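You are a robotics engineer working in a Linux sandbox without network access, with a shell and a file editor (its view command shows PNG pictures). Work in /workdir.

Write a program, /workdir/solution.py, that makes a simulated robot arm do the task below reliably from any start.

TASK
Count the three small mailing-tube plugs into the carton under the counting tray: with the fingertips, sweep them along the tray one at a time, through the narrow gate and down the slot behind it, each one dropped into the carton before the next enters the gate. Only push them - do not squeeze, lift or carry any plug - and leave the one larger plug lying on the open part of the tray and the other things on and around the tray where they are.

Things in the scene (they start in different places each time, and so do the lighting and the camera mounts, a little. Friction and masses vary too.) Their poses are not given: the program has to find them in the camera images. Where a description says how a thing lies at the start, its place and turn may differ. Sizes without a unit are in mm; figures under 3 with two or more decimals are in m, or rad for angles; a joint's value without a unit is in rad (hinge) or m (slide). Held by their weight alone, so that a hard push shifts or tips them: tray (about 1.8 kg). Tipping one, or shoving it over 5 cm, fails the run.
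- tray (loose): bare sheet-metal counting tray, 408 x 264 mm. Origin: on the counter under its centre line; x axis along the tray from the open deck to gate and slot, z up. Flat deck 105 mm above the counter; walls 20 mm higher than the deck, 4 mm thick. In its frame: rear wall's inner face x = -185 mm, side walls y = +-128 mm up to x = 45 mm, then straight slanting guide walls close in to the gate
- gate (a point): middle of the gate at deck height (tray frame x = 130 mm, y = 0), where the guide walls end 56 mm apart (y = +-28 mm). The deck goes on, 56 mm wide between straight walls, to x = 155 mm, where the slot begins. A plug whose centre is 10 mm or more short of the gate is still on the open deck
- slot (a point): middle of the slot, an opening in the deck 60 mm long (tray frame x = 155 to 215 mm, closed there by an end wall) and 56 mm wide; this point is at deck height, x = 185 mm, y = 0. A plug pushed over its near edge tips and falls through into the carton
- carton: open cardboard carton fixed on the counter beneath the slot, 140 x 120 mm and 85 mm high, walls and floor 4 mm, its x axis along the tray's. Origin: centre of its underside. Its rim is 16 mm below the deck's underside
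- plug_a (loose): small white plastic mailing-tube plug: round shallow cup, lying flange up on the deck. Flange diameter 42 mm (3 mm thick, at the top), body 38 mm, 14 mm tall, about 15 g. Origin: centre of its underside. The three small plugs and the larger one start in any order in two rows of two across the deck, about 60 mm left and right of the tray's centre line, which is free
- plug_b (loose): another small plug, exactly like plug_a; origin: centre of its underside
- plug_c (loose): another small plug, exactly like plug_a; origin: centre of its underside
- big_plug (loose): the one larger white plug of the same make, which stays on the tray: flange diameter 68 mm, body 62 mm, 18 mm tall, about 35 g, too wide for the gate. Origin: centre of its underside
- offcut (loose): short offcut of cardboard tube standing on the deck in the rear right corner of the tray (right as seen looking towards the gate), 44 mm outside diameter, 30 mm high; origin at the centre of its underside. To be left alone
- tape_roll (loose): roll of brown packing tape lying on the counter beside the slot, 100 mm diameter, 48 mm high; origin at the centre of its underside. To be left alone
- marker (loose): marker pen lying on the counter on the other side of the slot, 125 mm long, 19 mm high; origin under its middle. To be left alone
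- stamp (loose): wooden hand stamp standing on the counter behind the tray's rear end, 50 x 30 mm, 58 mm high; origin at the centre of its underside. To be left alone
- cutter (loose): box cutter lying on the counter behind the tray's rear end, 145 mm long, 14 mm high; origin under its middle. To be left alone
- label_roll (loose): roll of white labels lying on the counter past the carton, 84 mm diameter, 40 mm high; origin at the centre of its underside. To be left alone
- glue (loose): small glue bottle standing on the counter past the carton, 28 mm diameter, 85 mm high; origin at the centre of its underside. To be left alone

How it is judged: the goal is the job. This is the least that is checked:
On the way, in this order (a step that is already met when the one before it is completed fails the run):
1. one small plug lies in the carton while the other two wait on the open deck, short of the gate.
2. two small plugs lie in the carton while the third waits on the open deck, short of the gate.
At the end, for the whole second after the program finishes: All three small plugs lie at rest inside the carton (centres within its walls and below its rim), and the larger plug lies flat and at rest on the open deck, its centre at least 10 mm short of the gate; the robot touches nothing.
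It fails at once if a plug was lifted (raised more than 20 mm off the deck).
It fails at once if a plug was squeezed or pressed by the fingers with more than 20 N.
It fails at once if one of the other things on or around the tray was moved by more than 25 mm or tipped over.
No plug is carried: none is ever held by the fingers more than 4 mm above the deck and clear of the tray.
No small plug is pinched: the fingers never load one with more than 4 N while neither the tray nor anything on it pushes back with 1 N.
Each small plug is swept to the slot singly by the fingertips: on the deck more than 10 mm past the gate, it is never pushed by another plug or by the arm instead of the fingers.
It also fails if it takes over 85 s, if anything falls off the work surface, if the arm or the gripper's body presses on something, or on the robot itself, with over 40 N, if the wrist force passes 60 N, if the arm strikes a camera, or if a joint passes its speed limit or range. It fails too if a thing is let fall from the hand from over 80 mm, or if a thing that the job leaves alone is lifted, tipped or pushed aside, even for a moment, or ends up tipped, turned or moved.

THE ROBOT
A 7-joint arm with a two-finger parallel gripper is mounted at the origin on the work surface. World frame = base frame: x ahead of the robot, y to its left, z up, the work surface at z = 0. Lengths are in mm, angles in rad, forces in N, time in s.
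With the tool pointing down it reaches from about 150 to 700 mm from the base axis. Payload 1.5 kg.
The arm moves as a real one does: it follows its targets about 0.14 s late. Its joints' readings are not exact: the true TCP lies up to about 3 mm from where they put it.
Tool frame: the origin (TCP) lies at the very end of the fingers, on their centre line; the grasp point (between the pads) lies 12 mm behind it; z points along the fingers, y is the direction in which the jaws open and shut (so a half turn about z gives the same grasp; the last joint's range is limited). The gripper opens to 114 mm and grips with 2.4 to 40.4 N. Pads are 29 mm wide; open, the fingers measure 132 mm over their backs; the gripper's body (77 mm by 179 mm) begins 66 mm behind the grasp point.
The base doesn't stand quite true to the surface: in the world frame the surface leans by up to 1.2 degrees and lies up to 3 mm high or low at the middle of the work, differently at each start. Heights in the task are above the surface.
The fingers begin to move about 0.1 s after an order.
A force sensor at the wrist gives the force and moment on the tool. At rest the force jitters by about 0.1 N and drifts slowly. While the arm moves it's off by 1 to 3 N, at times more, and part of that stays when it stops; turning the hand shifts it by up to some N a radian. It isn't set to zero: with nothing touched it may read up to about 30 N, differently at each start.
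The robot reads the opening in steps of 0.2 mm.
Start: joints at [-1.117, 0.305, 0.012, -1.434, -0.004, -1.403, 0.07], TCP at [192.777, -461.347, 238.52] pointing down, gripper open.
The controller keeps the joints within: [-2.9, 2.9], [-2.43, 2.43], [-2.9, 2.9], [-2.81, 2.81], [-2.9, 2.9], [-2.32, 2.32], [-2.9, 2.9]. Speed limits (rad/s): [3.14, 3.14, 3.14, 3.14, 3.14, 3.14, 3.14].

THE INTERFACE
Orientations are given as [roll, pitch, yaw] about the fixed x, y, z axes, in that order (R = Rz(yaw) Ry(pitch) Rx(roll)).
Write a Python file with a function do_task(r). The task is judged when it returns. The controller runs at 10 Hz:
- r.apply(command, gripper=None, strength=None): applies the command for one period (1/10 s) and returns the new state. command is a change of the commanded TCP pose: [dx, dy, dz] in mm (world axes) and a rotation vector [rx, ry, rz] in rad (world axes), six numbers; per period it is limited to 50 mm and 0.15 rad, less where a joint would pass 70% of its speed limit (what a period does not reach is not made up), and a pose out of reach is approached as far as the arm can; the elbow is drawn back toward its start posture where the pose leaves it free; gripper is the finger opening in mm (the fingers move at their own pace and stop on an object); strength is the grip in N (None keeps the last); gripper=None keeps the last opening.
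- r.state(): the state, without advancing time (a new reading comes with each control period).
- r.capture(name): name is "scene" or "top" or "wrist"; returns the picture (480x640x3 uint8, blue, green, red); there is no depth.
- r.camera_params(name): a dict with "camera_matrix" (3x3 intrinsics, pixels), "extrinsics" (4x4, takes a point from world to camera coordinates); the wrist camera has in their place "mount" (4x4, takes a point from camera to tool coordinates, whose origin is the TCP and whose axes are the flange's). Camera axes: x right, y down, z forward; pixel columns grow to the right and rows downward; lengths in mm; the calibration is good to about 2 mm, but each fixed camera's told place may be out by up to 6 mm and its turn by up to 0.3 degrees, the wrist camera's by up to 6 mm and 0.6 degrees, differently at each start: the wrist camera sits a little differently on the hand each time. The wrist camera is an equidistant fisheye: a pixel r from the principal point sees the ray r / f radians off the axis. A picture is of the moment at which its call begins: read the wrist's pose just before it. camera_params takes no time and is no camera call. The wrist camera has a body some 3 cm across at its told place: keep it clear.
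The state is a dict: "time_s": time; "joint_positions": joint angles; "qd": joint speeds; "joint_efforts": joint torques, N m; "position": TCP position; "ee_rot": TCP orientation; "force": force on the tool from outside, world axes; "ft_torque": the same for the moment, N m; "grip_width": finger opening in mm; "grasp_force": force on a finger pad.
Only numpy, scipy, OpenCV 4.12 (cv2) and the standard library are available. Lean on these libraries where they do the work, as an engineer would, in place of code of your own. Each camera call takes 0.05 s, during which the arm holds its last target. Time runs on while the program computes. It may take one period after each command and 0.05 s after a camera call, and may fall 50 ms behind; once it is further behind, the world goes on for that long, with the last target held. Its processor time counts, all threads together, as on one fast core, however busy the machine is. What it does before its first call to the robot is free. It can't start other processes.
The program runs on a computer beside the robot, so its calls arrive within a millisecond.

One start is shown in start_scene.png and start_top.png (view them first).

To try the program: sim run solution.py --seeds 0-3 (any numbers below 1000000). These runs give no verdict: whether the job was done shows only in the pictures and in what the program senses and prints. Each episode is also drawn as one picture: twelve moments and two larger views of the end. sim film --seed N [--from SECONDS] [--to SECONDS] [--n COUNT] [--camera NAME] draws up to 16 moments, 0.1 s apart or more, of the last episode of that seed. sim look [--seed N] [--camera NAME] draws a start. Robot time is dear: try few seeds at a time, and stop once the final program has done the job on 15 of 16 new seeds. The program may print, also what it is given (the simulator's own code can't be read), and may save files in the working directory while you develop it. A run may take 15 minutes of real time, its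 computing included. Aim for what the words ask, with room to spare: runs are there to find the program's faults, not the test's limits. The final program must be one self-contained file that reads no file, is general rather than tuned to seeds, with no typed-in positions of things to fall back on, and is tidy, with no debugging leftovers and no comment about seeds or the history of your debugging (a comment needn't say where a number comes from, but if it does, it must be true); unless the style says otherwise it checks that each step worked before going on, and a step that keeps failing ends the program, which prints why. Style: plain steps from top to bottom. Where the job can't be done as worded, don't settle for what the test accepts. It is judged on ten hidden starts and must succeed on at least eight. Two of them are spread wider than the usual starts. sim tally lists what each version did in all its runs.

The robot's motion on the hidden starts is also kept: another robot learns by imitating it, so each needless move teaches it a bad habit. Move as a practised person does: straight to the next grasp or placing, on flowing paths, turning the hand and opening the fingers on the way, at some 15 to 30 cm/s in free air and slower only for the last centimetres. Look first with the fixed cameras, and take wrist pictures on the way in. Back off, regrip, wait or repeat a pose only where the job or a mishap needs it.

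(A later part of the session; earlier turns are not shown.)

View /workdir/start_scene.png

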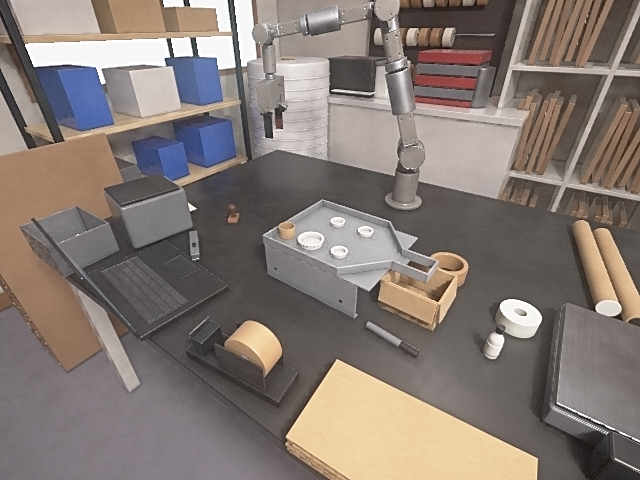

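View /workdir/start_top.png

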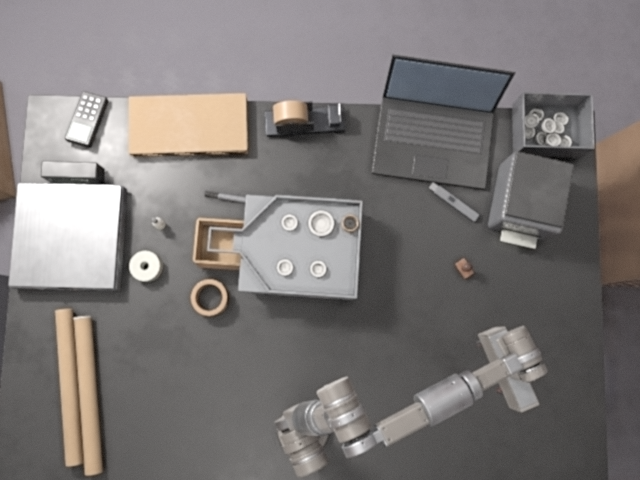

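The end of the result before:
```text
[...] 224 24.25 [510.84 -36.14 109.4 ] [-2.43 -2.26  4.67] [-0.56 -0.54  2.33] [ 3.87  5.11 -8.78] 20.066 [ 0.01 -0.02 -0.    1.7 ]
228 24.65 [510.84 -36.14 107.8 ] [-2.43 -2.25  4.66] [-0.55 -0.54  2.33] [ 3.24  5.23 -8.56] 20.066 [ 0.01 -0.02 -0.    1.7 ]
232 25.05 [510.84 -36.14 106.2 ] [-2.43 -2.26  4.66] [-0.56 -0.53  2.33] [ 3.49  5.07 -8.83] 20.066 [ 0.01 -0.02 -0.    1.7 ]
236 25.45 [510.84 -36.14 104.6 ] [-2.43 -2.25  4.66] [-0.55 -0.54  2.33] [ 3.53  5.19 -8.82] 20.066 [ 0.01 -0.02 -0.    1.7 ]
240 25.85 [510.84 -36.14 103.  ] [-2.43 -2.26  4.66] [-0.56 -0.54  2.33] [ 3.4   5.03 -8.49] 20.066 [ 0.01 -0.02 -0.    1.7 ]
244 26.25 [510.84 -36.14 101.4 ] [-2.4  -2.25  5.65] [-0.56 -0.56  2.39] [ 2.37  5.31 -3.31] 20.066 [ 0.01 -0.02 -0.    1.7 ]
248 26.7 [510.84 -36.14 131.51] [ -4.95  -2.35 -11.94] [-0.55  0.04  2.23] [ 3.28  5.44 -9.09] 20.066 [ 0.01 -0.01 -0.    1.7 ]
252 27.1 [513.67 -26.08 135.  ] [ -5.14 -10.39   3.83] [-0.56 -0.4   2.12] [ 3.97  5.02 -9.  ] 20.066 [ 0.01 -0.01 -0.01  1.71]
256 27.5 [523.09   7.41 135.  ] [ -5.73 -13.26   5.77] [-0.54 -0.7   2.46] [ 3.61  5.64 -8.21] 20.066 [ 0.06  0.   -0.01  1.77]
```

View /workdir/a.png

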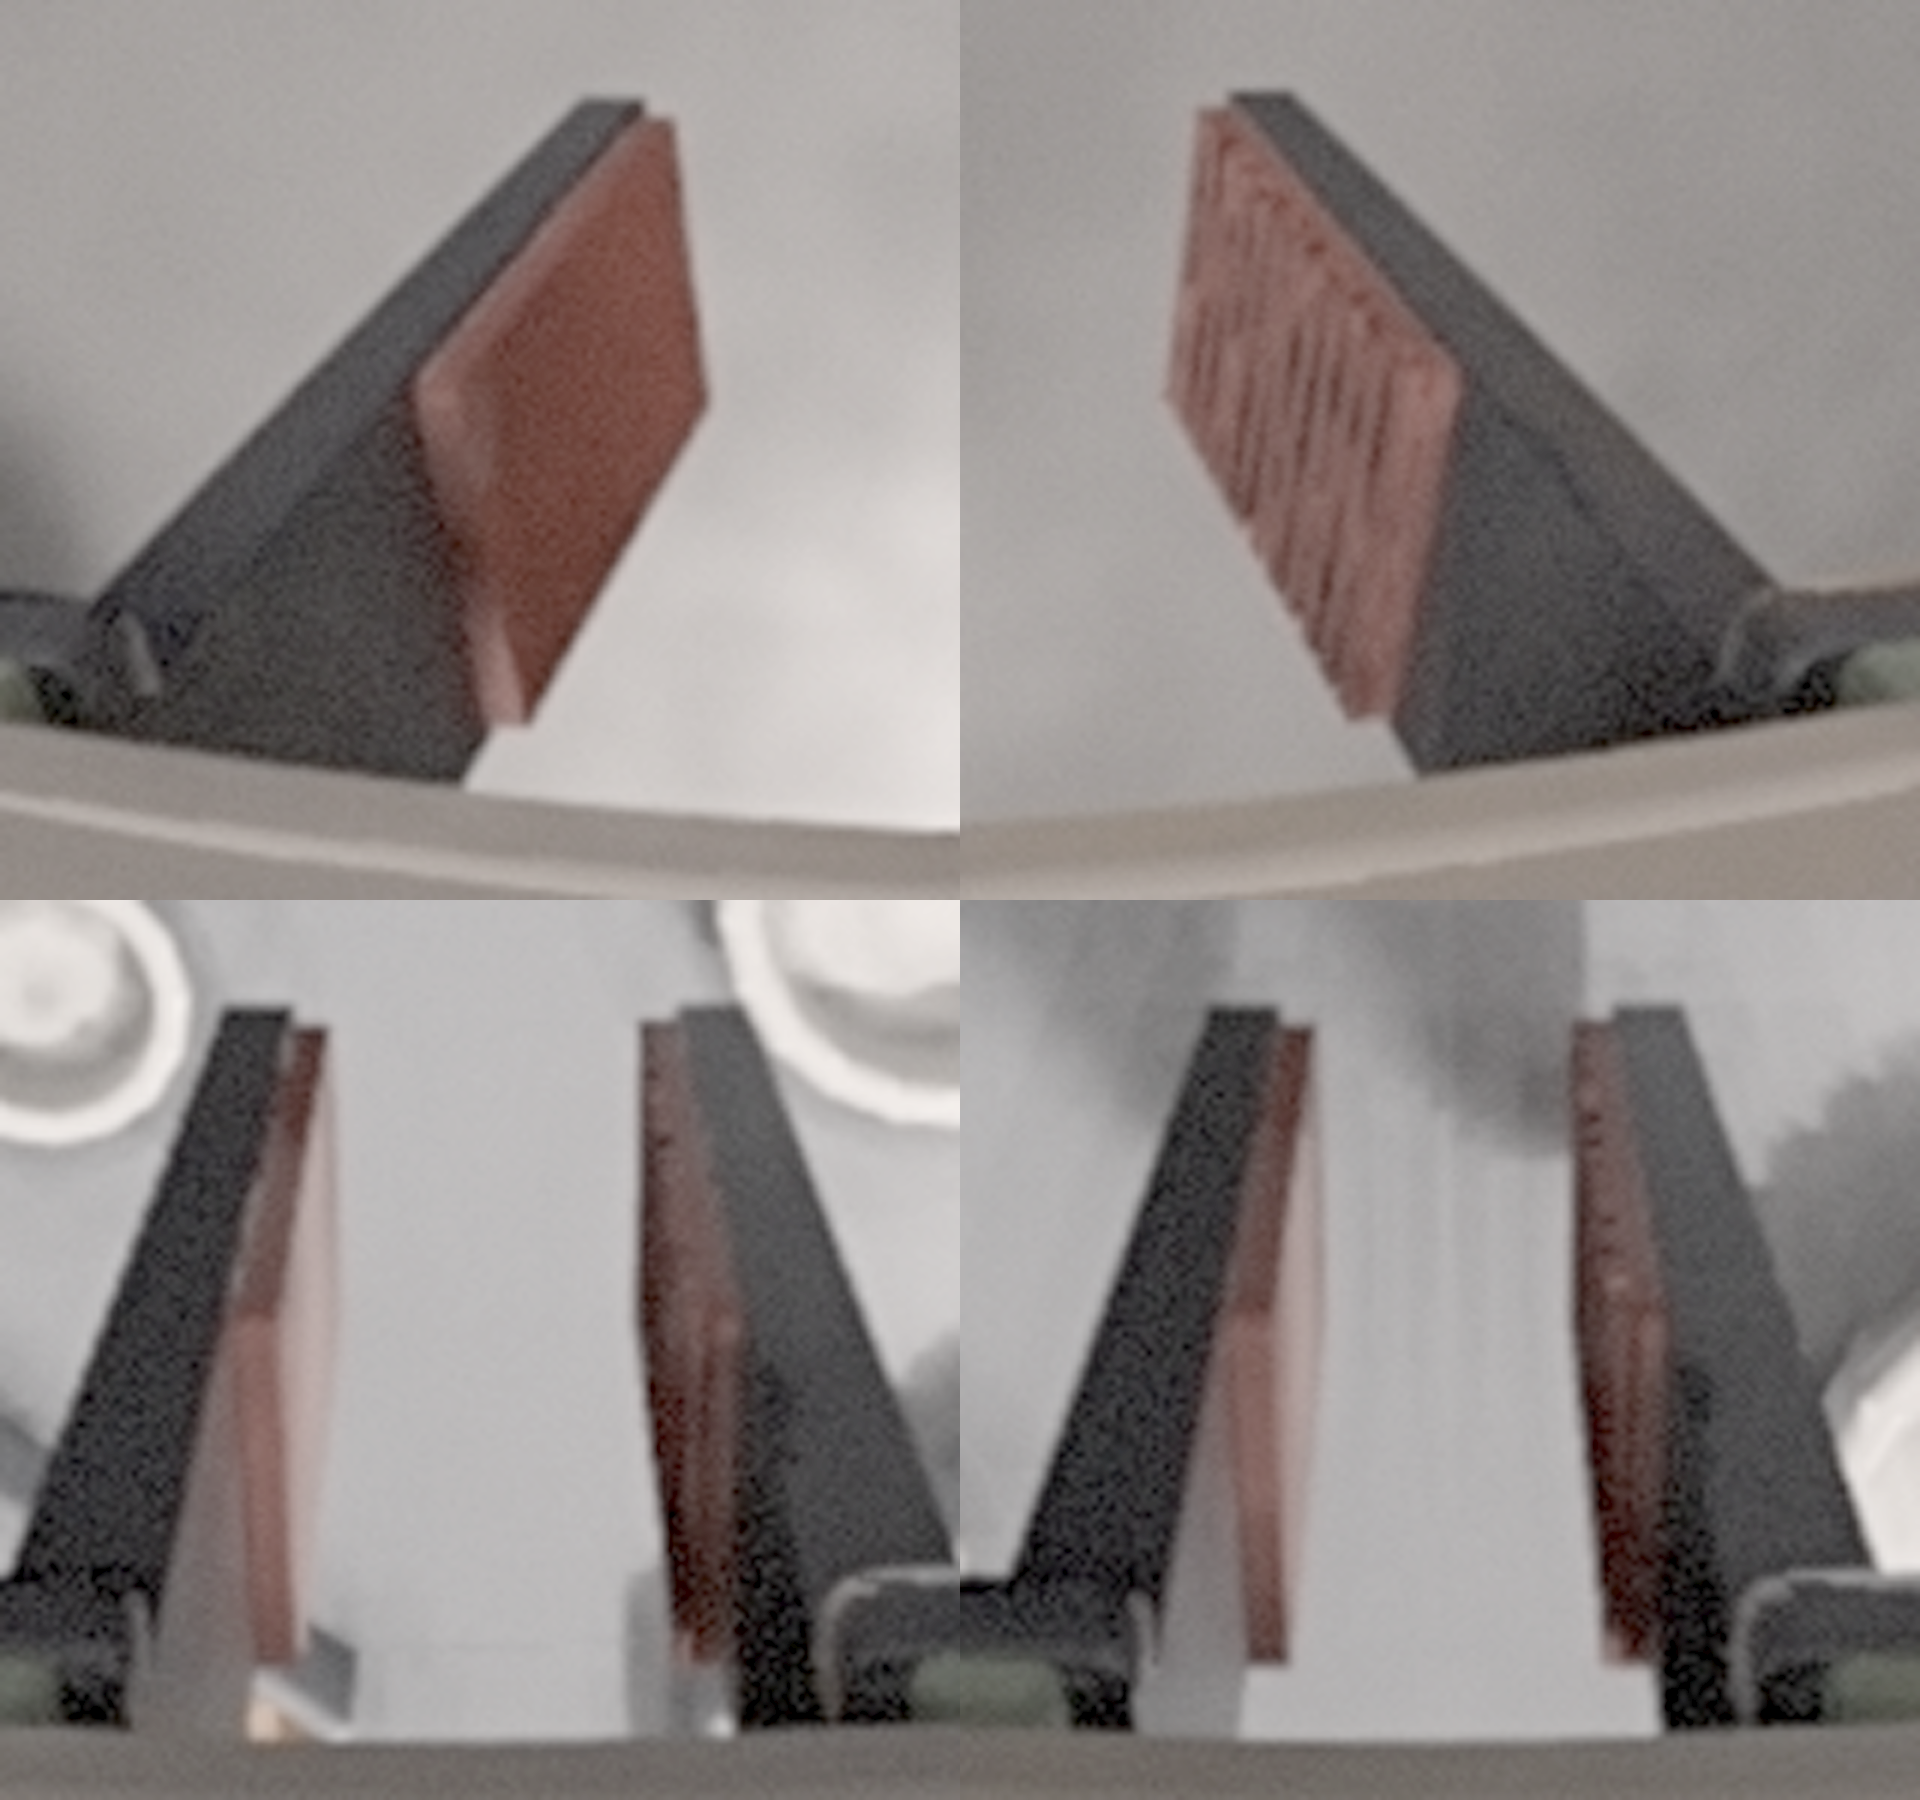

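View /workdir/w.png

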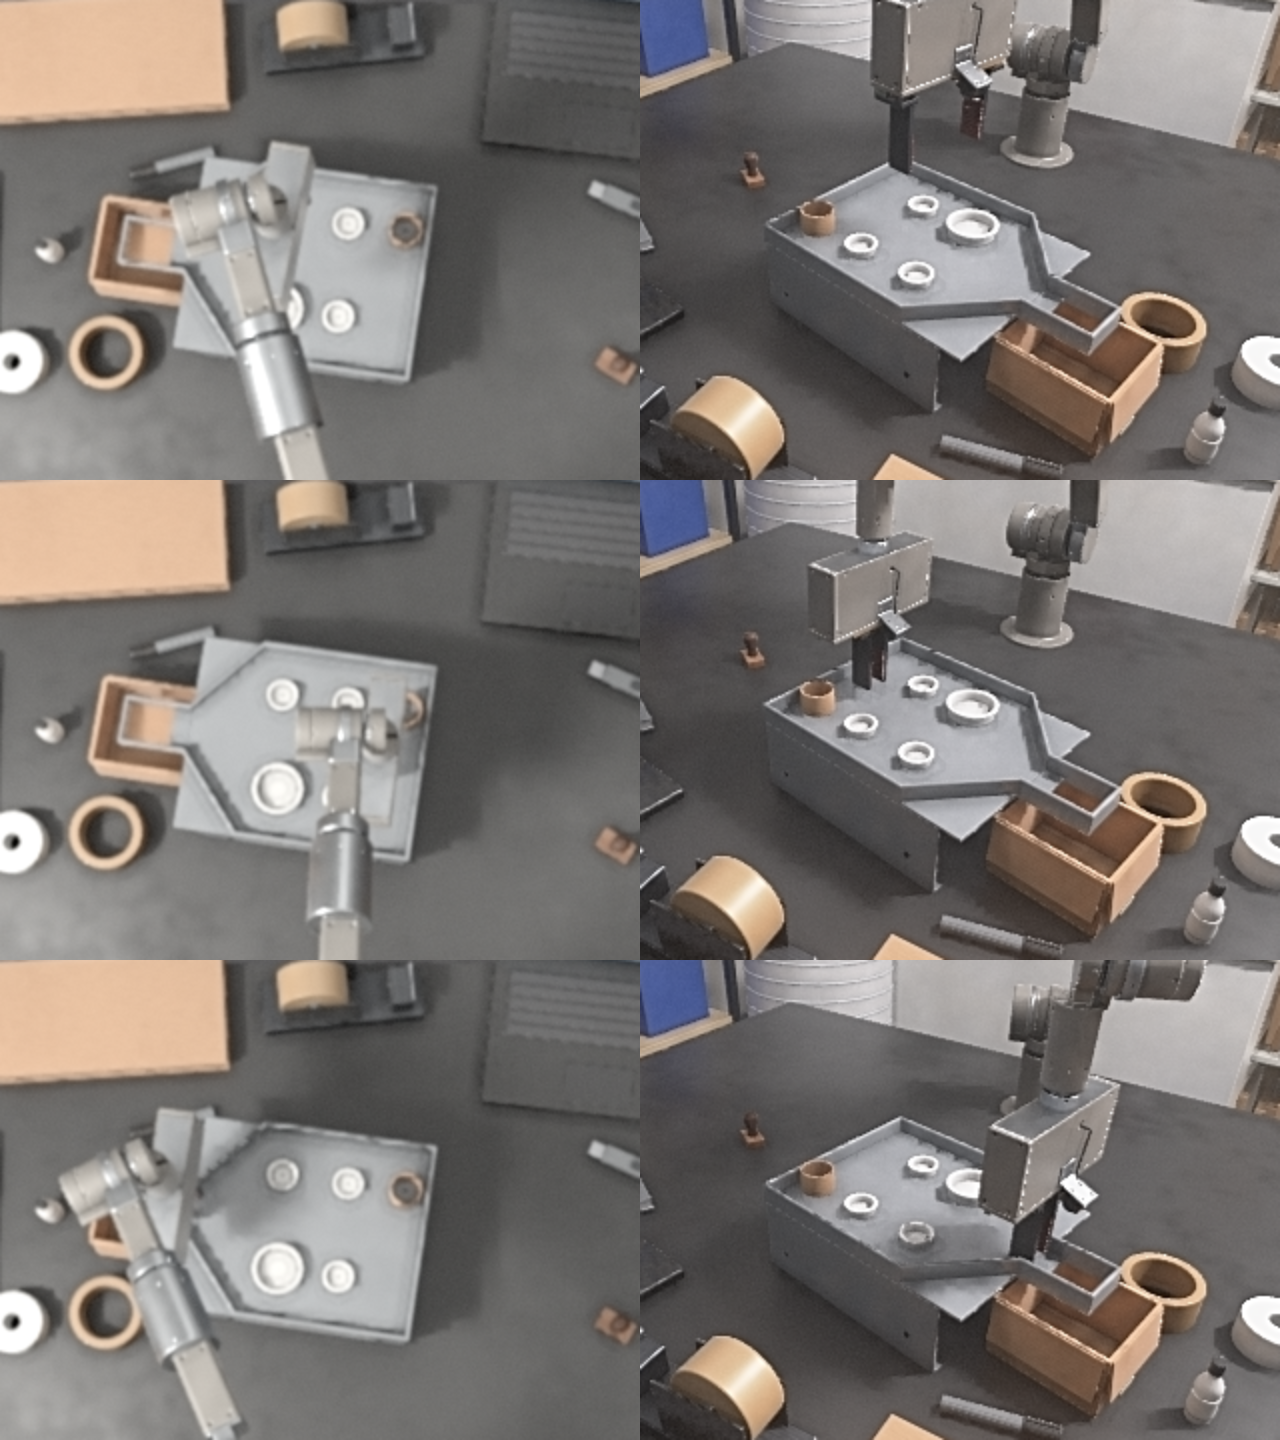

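```bash
cd /workdir; cat > dev/ba.py <<'E'
import numpy as np, cv2, pickle, sys
from scipy.spatial.transform import Rotation as Rot
from scipy.optimize import least_squares
np.set_printoptions(suppress=True,precision=2,linewidth=200)
D=pickle.load(open('dev/d0.pkl','rb'))
K=D['wrist_p']['camera_matrix'];M0=D['wrist_p']['mount']
def pose(p,e):
    T=np.eye(4);T[:3,:3]=Rot.from_euler('xyz',e).as_matrix();T[:3,3]=p;return T
def tf(T,P): return P@T[:3,:3].T+T[:3,3]
def proj(P,k):
    r=np.hypot(P[:,0],P[:,1]);return P[:,:2]*(K[0,0]*(1+k[0])*np.arctan2(r,P[:,2])/r)[:,None]+K[:2,2]+k[1:3]
def seg(a,b,step=8,m=6):
    a,b=np.array(a,float),np.array(b,float);L=np.linalg.norm(b-a);t=(b-a)/L
    s=np.linspace(m,L-m,max(2,int(L/step)));return np.c_[a+s[:,None]*t,np.tile(t,(len(s),1))]
def ring(h): 
    p=h+[(x,-y) for x,y in h[::-1]];return [(x,y,20) for x,y in p]
outer=ring([(-189,-132),(46.85,-132),(131.85,-32),(219,-32)]);inner=ring([(-185,-128),(45,-128),(130,-28),(215,-28)])[::-1]
W=np.vstack([seg(p[i-1],p[i]) for p in (outer,inner) for i in range(8)])
a=np.arange(32)*np.pi/16+.1
RAD=[21,21,21,34];H=[14,14,14,18]
def model(x):
    return np.vstack([W]+[np.c_[x[15+2*i]+RAD[i]*np.cos(a),x[16+2*i]+RAD[i]*np.sin(a),0*a+H[i],-np.sin(a),np.cos(a),0*a] for i in range(4)])
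def tool_from_tray(x,s): return np.linalg.inv(pose(s['position'],s['ee_rot']))@pose(x[:3],x[3:6])
def mount(x): return pose(x[6:9],[0,0,0])@M0@pose([0,0,0],x[9:12])
def pix(x,s,P): return proj(tf(np.linalg.inv(mount(x))@tool_from_tray(x,s),P),x[12:15])
def visible(x,s,P):
    c=mount(x)[:3,3];d=tf(tool_from_tray(x,s),P)-c;w=s['grip_width']/2;ok=np.ones(len(P),bool)
    for lo,hi in [((-45,-120,-150),(42,120,-72)),((-20,w-3,-80),(20,w+12,2)),((-20,-w-12,-80),(20,-w+3,2)),((-25,-w-35,-80),(25,w+35,-58))]:
        t0=(np.array(lo)-c)/d;t1=(np.array(hi)-c)/d
        ok&=np.minimum(t0,t1).max(1)>np.maximum(t0,t1).min(1)
    return ok
def measure(g,uv,n,R):
    o=np.arange(-R-1,R+1.01,.5);q=(uv[:,None]+o[None,:,None]*n[:,None]).astype(np.float32)
    p=cv2.remap(g,q,None,cv2.INTER_CUBIC);d=p[:,:-2]-p[:,2:]
    i=d[:,1:-1].argmax(1)+1;k=np.arange(len(uv));A,B,C=d[k,i-1],d[k,i],d[k,i+1]
    ok=(B>3)&(B>=A)&(B>=C)
    return uv+n*(o[1:-1][i]+.25*(A-C)/(A-2*B+C-1e-6))[:,None],ok
x=np.zeros(23);x[:6]=[545,100,108,0,0,np.radians(80)]
shots=[(t,s,cv2.GaussianBlur(im[:,:,1].astype(np.float32),(0,0),.7),im) for t,s,im in D['shots'] if t not in('in4','in8','in12','g80','g50','g24')]
sa=[s for t,s,_,_ in shots if t=='a'][0]
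def back(x,s,uv,z):
    v=(np.array(uv)-K[:2,2])/K[0,0];th=np.linalg.norm(v);d=np.r_[v/th*np.sin(th),np.cos(th)]
    T=np.linalg.inv(tool_from_tray(x,s))@mount(x);d=T[:3,:3]@d;return (T[:3,3]+d*(z-T[2,3])/d[2])[:2]
c=[back(x,sa,u,20) for u in [(154,40),(485,29)]];print(c)
def f0(y):
    z=x.copy();z[[0,1,5]]=y;return (pix(z,sa,np.array([[-189,-132,20],[-189,132,20.]]))-[(154,40),(485,29)]).ravel()
x[[0,1,5]]=least_squares(f0,x[[0,1,5]]).x
x[15:]=np.ravel([back(x,sa,u,h) for u,h in zip([(238,166),(399,153),(247,274),(401,254)],H)]);print(x)
free=np.ones(23,bool)
for R,nsh in [(8,'a'),(4,'a'),(8,None),(6,None),(4,None),(3,None),(2,None),(2,None)]:
    obs=[]
    for t,s,g,im in shots:
        if nsh and t!=nsh: continue
        m=model(x);uv=pix(x,s,m[:,:3]);tg=pix(x,s,m[:,:3]+m[:,3:])-uv;tg/=np.linalg.norm(tg,axis=1)[:,None];n=np.c_[-tg[:,1],tg[:,0]]
        q,ok=measure(g,uv,n,R);ok&=visible(x,s,m[:,:3])&(uv>5).all(1)&(uv<[635,475]).all(1)
        obs.append((t,s,q[ok],n[ok],ok,im))
    def res(x,split=False):
        m=model(x)[:,:3];r=[((pix(x,s,m[ok])-q)*n).sum(1) for t,s,q,n,ok,_ in obs]
        return r if split else np.r_[np.concatenate(r),x[6:9]/10,x[9:12]/.02,x[12]/.002,x[13:15]/1]
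    x=least_squares(res,x,loss='cauchy',f_scale=.5,x_scale='jac').x
print('tray',x[:3],np.degrees(x[3:6]),'mount',x[6:9],np.degrees(x[9:12]),'k',x[12]*100,x[13:15],x[15:])
for o,r in zip(obs,res(x,True)):
    t,s,q,n,ok,im=o
    def f1(y):
        z=x.copy();z[:6]+=y;return ((pix(z,s,model(x)[ok,:3])-q)*n).sum(1)
    y=least_squares(f1,np.zeros(6),loss='cauchy',f_scale=.5,x_scale='jac').x;z=x.copy();z[:6]+=y
    idx=np.nonzero(ok)[0];rr=f1(y)
    print(t,len(r),np.median(abs(r)).round(2),np.median(abs(rr)).round(2),'tcp',np.linalg.inv(tool_from_tray(x,s))[:3,3],'own',np.linalg.inv(tool_from_tray(z,s))[:3,3]-np.linalg.inv(tool_from_tray(x,s))[:3,3],np.degrees(y[3:]),np.round([np.median(rr[k]) for k in (idx<len(W)/2,(idx>=len(W)/2)&(idx<len(W)),idx>=len(W))],2))
# finger corners
S={t:(s,im) for t,s,im in D['shots']}
def fp(P): return proj(tf(np.linalg.inv(mount(x)),np.array(P,float)),x[12:15])
ims=[]
for k,x0 in [('in4',90),('in4',400),('g24',240),('t-40',240)]:
    s,im=S[k];w=s['grip_width']/2
    v=np.uint8(255*(cv2.resize(im[255:405,x0:x0+160],None,fx=6,fy=6,interpolation=cv2.INTER_CUBIC)/255.)**.6)
    for sg in(1,-1):
        for A,B in [((15.5,w+9,0),(15.5,w+9,-65)),((15.5,w+9,0),(15.5,w+3,0)),((14.5,w,-1),(-14.5,w,-1)),((-14.5,w,-1),(-14.5,w,-36)),((14.5,w,-1),(14.5,w,-36))]:
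            for p in fp(np.linspace(A,B,12)*[1,sg,1]): cv2.circle(v,np.int32((p-[x0,255]+.5)*6),2,(0,255,0),-1)
    ims.append(v)
cv2.imwrite('a.png',np.vstack([np.hstack(ims[:2]),np.hstack(ims[2:])]))
pickle.dump(x,open('dev/x0.pkl','wb'))
E
python3 dev/ba.py
```

View /workdir/a.png

```text
[array([-185.73, -129.81]), array([-191.82,  136.1 ])]
[537.7  101.67 108.     0.     0.     1.42   0.     0.     0.     0.     0.     0.     0.     0.     0.   -79.29 -66.97 -85.2   58.68  10.11 -66.84  -4.56  60.18]
tray [539.24  97.01 108.24] [ 0.29 -0.2  81.64] mount [ 2.24 -4.22 -0.3 ] [-0.54  0.49 -0.28] k 0.37406913301159994 [-0.58  5.37] [-78.42 -65.8  -83.89  60.03  11.21 -65.1   -2.53  61.59]
in16 0 nan nan tcp [-288.06  121.66  133.53] own [0. 0. 0.] [0. 0. 0.] [nan nan nan]
in20 89 0.4 0.3 tcp [-169.61   69.54  135.06] own [  4.61  19.72 -22.85] [ 8.05 -0.4   1.34] [-0.3  -0.28   nan]
in24 190 0.44 0.36 tcp [-75.    25.82 136.03] own [-0.06 -1.53  0.56] [-0.56  0.11 -0.22] [-0.31 -0.81  0.24]
in28 252 0.36 0.35 tcp [-20.66   1.42 136.46] own [ 0.38 -0.36 -0.04] [-0.14 -0.13 -0.04] [-0.44 -0.43  0.16]
a 251 0.36 0.39 tcp [-20.38  -2.34 136.  ] own [ 0.29 -0.81 -0.12] [-0.32 -0.06 -0.05] [-0.44 -0.5   0.19]
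g0 257 0.35 0.37 tcp [-18.28  -1.92 135.97] own [ 0.28 -0.42 -0.1 ] [-0.19 -0.08 -0.04] [-0.42 -0.45  0.21]
b 195 0.4 0.34 tcp [ 21.13  -3.19 115.52] own [-0.36 -0.8   0.57] [-0.42  0.16 -0.01] [-0.56 -0.31  0.24]
c 196 0.38 0.38 tcp [ 22.18  -3.24 116.31] own [ 0.6  -0.15 -0.51] [-0.11 -0.32 -0.03] [-0.53 -0.2   0.28]
d 185 0.39 0.4 tcp [61.35 -4.33 95.56] own [ 0.7   0.11 -0.73] [ 0.04 -0.43 -0.02] [-0.5  -0.18  0.3 ]
e 228 0.43 0.42 tcp [ 1.59 -2.83 95.95] own [-0.15 -0.26 -0.12] [-0.14  0.03  0.01] [-0.68 -0.39  0.3 ]
f 209 0.48 0.49 tcp [41.46 -3.5  55.78] own [ 0.07 -0.12 -0.2 ] [-0.06 -0.2   0.  ] [-0.93 -0.04  0.37]
t-140 78 0.79 0.53 tcp [-138.39   10.87   13.33] own [  1.52 -22.29  -3.71] [-13.83   1.82  -2.62] [-0.25 -0.43   nan]
touch-140 65 0.76 0.56 tcp [-138.43   10.79   -0.75] own [  0.48 -10.99   0.3 ] [-6.76  0.57 -1.13] [-0.05 -0.14   nan]
t-40 138 0.65 0.55 tcp [-38.71  -1.99  13.09] own [ 0.02 -0.16  0.  ] [-0.07  0.11  0.12] [-0.58 -0.25  0.6 ]
touch-40 124 0.66 0.64 tcp [-38.73  -2.08   0.01] own [ 0.11 -0.28  0.09] [-0.17  0.15  0.1 ] [-0.8  -0.23  0.55]
t125 117 0.5 0.4 tcp [126.19  -6.67  12.54] own [0.04 0.71 0.67] [ 0.65  0.09 -0.09] [-0.23 -0.03  0.13]
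touch125 111 0.47 0.5 tcp [126.24  -6.82   1.14] own [-0.02 -0.01  0.16] [0.23 0.06 0.07] [-0.64  0.11  0.41]
numpy/_core/fromnumeric.py:3860: RuntimeWarning: Mean of empty slice.
  return _methods._mean(a, axis=axis, dtype=dtype,
numpy/_core/_methods.py:144: RuntimeWarning: invalid value encountered in scalar divide
  ret = ret.dtype.type(ret / rcount)
```

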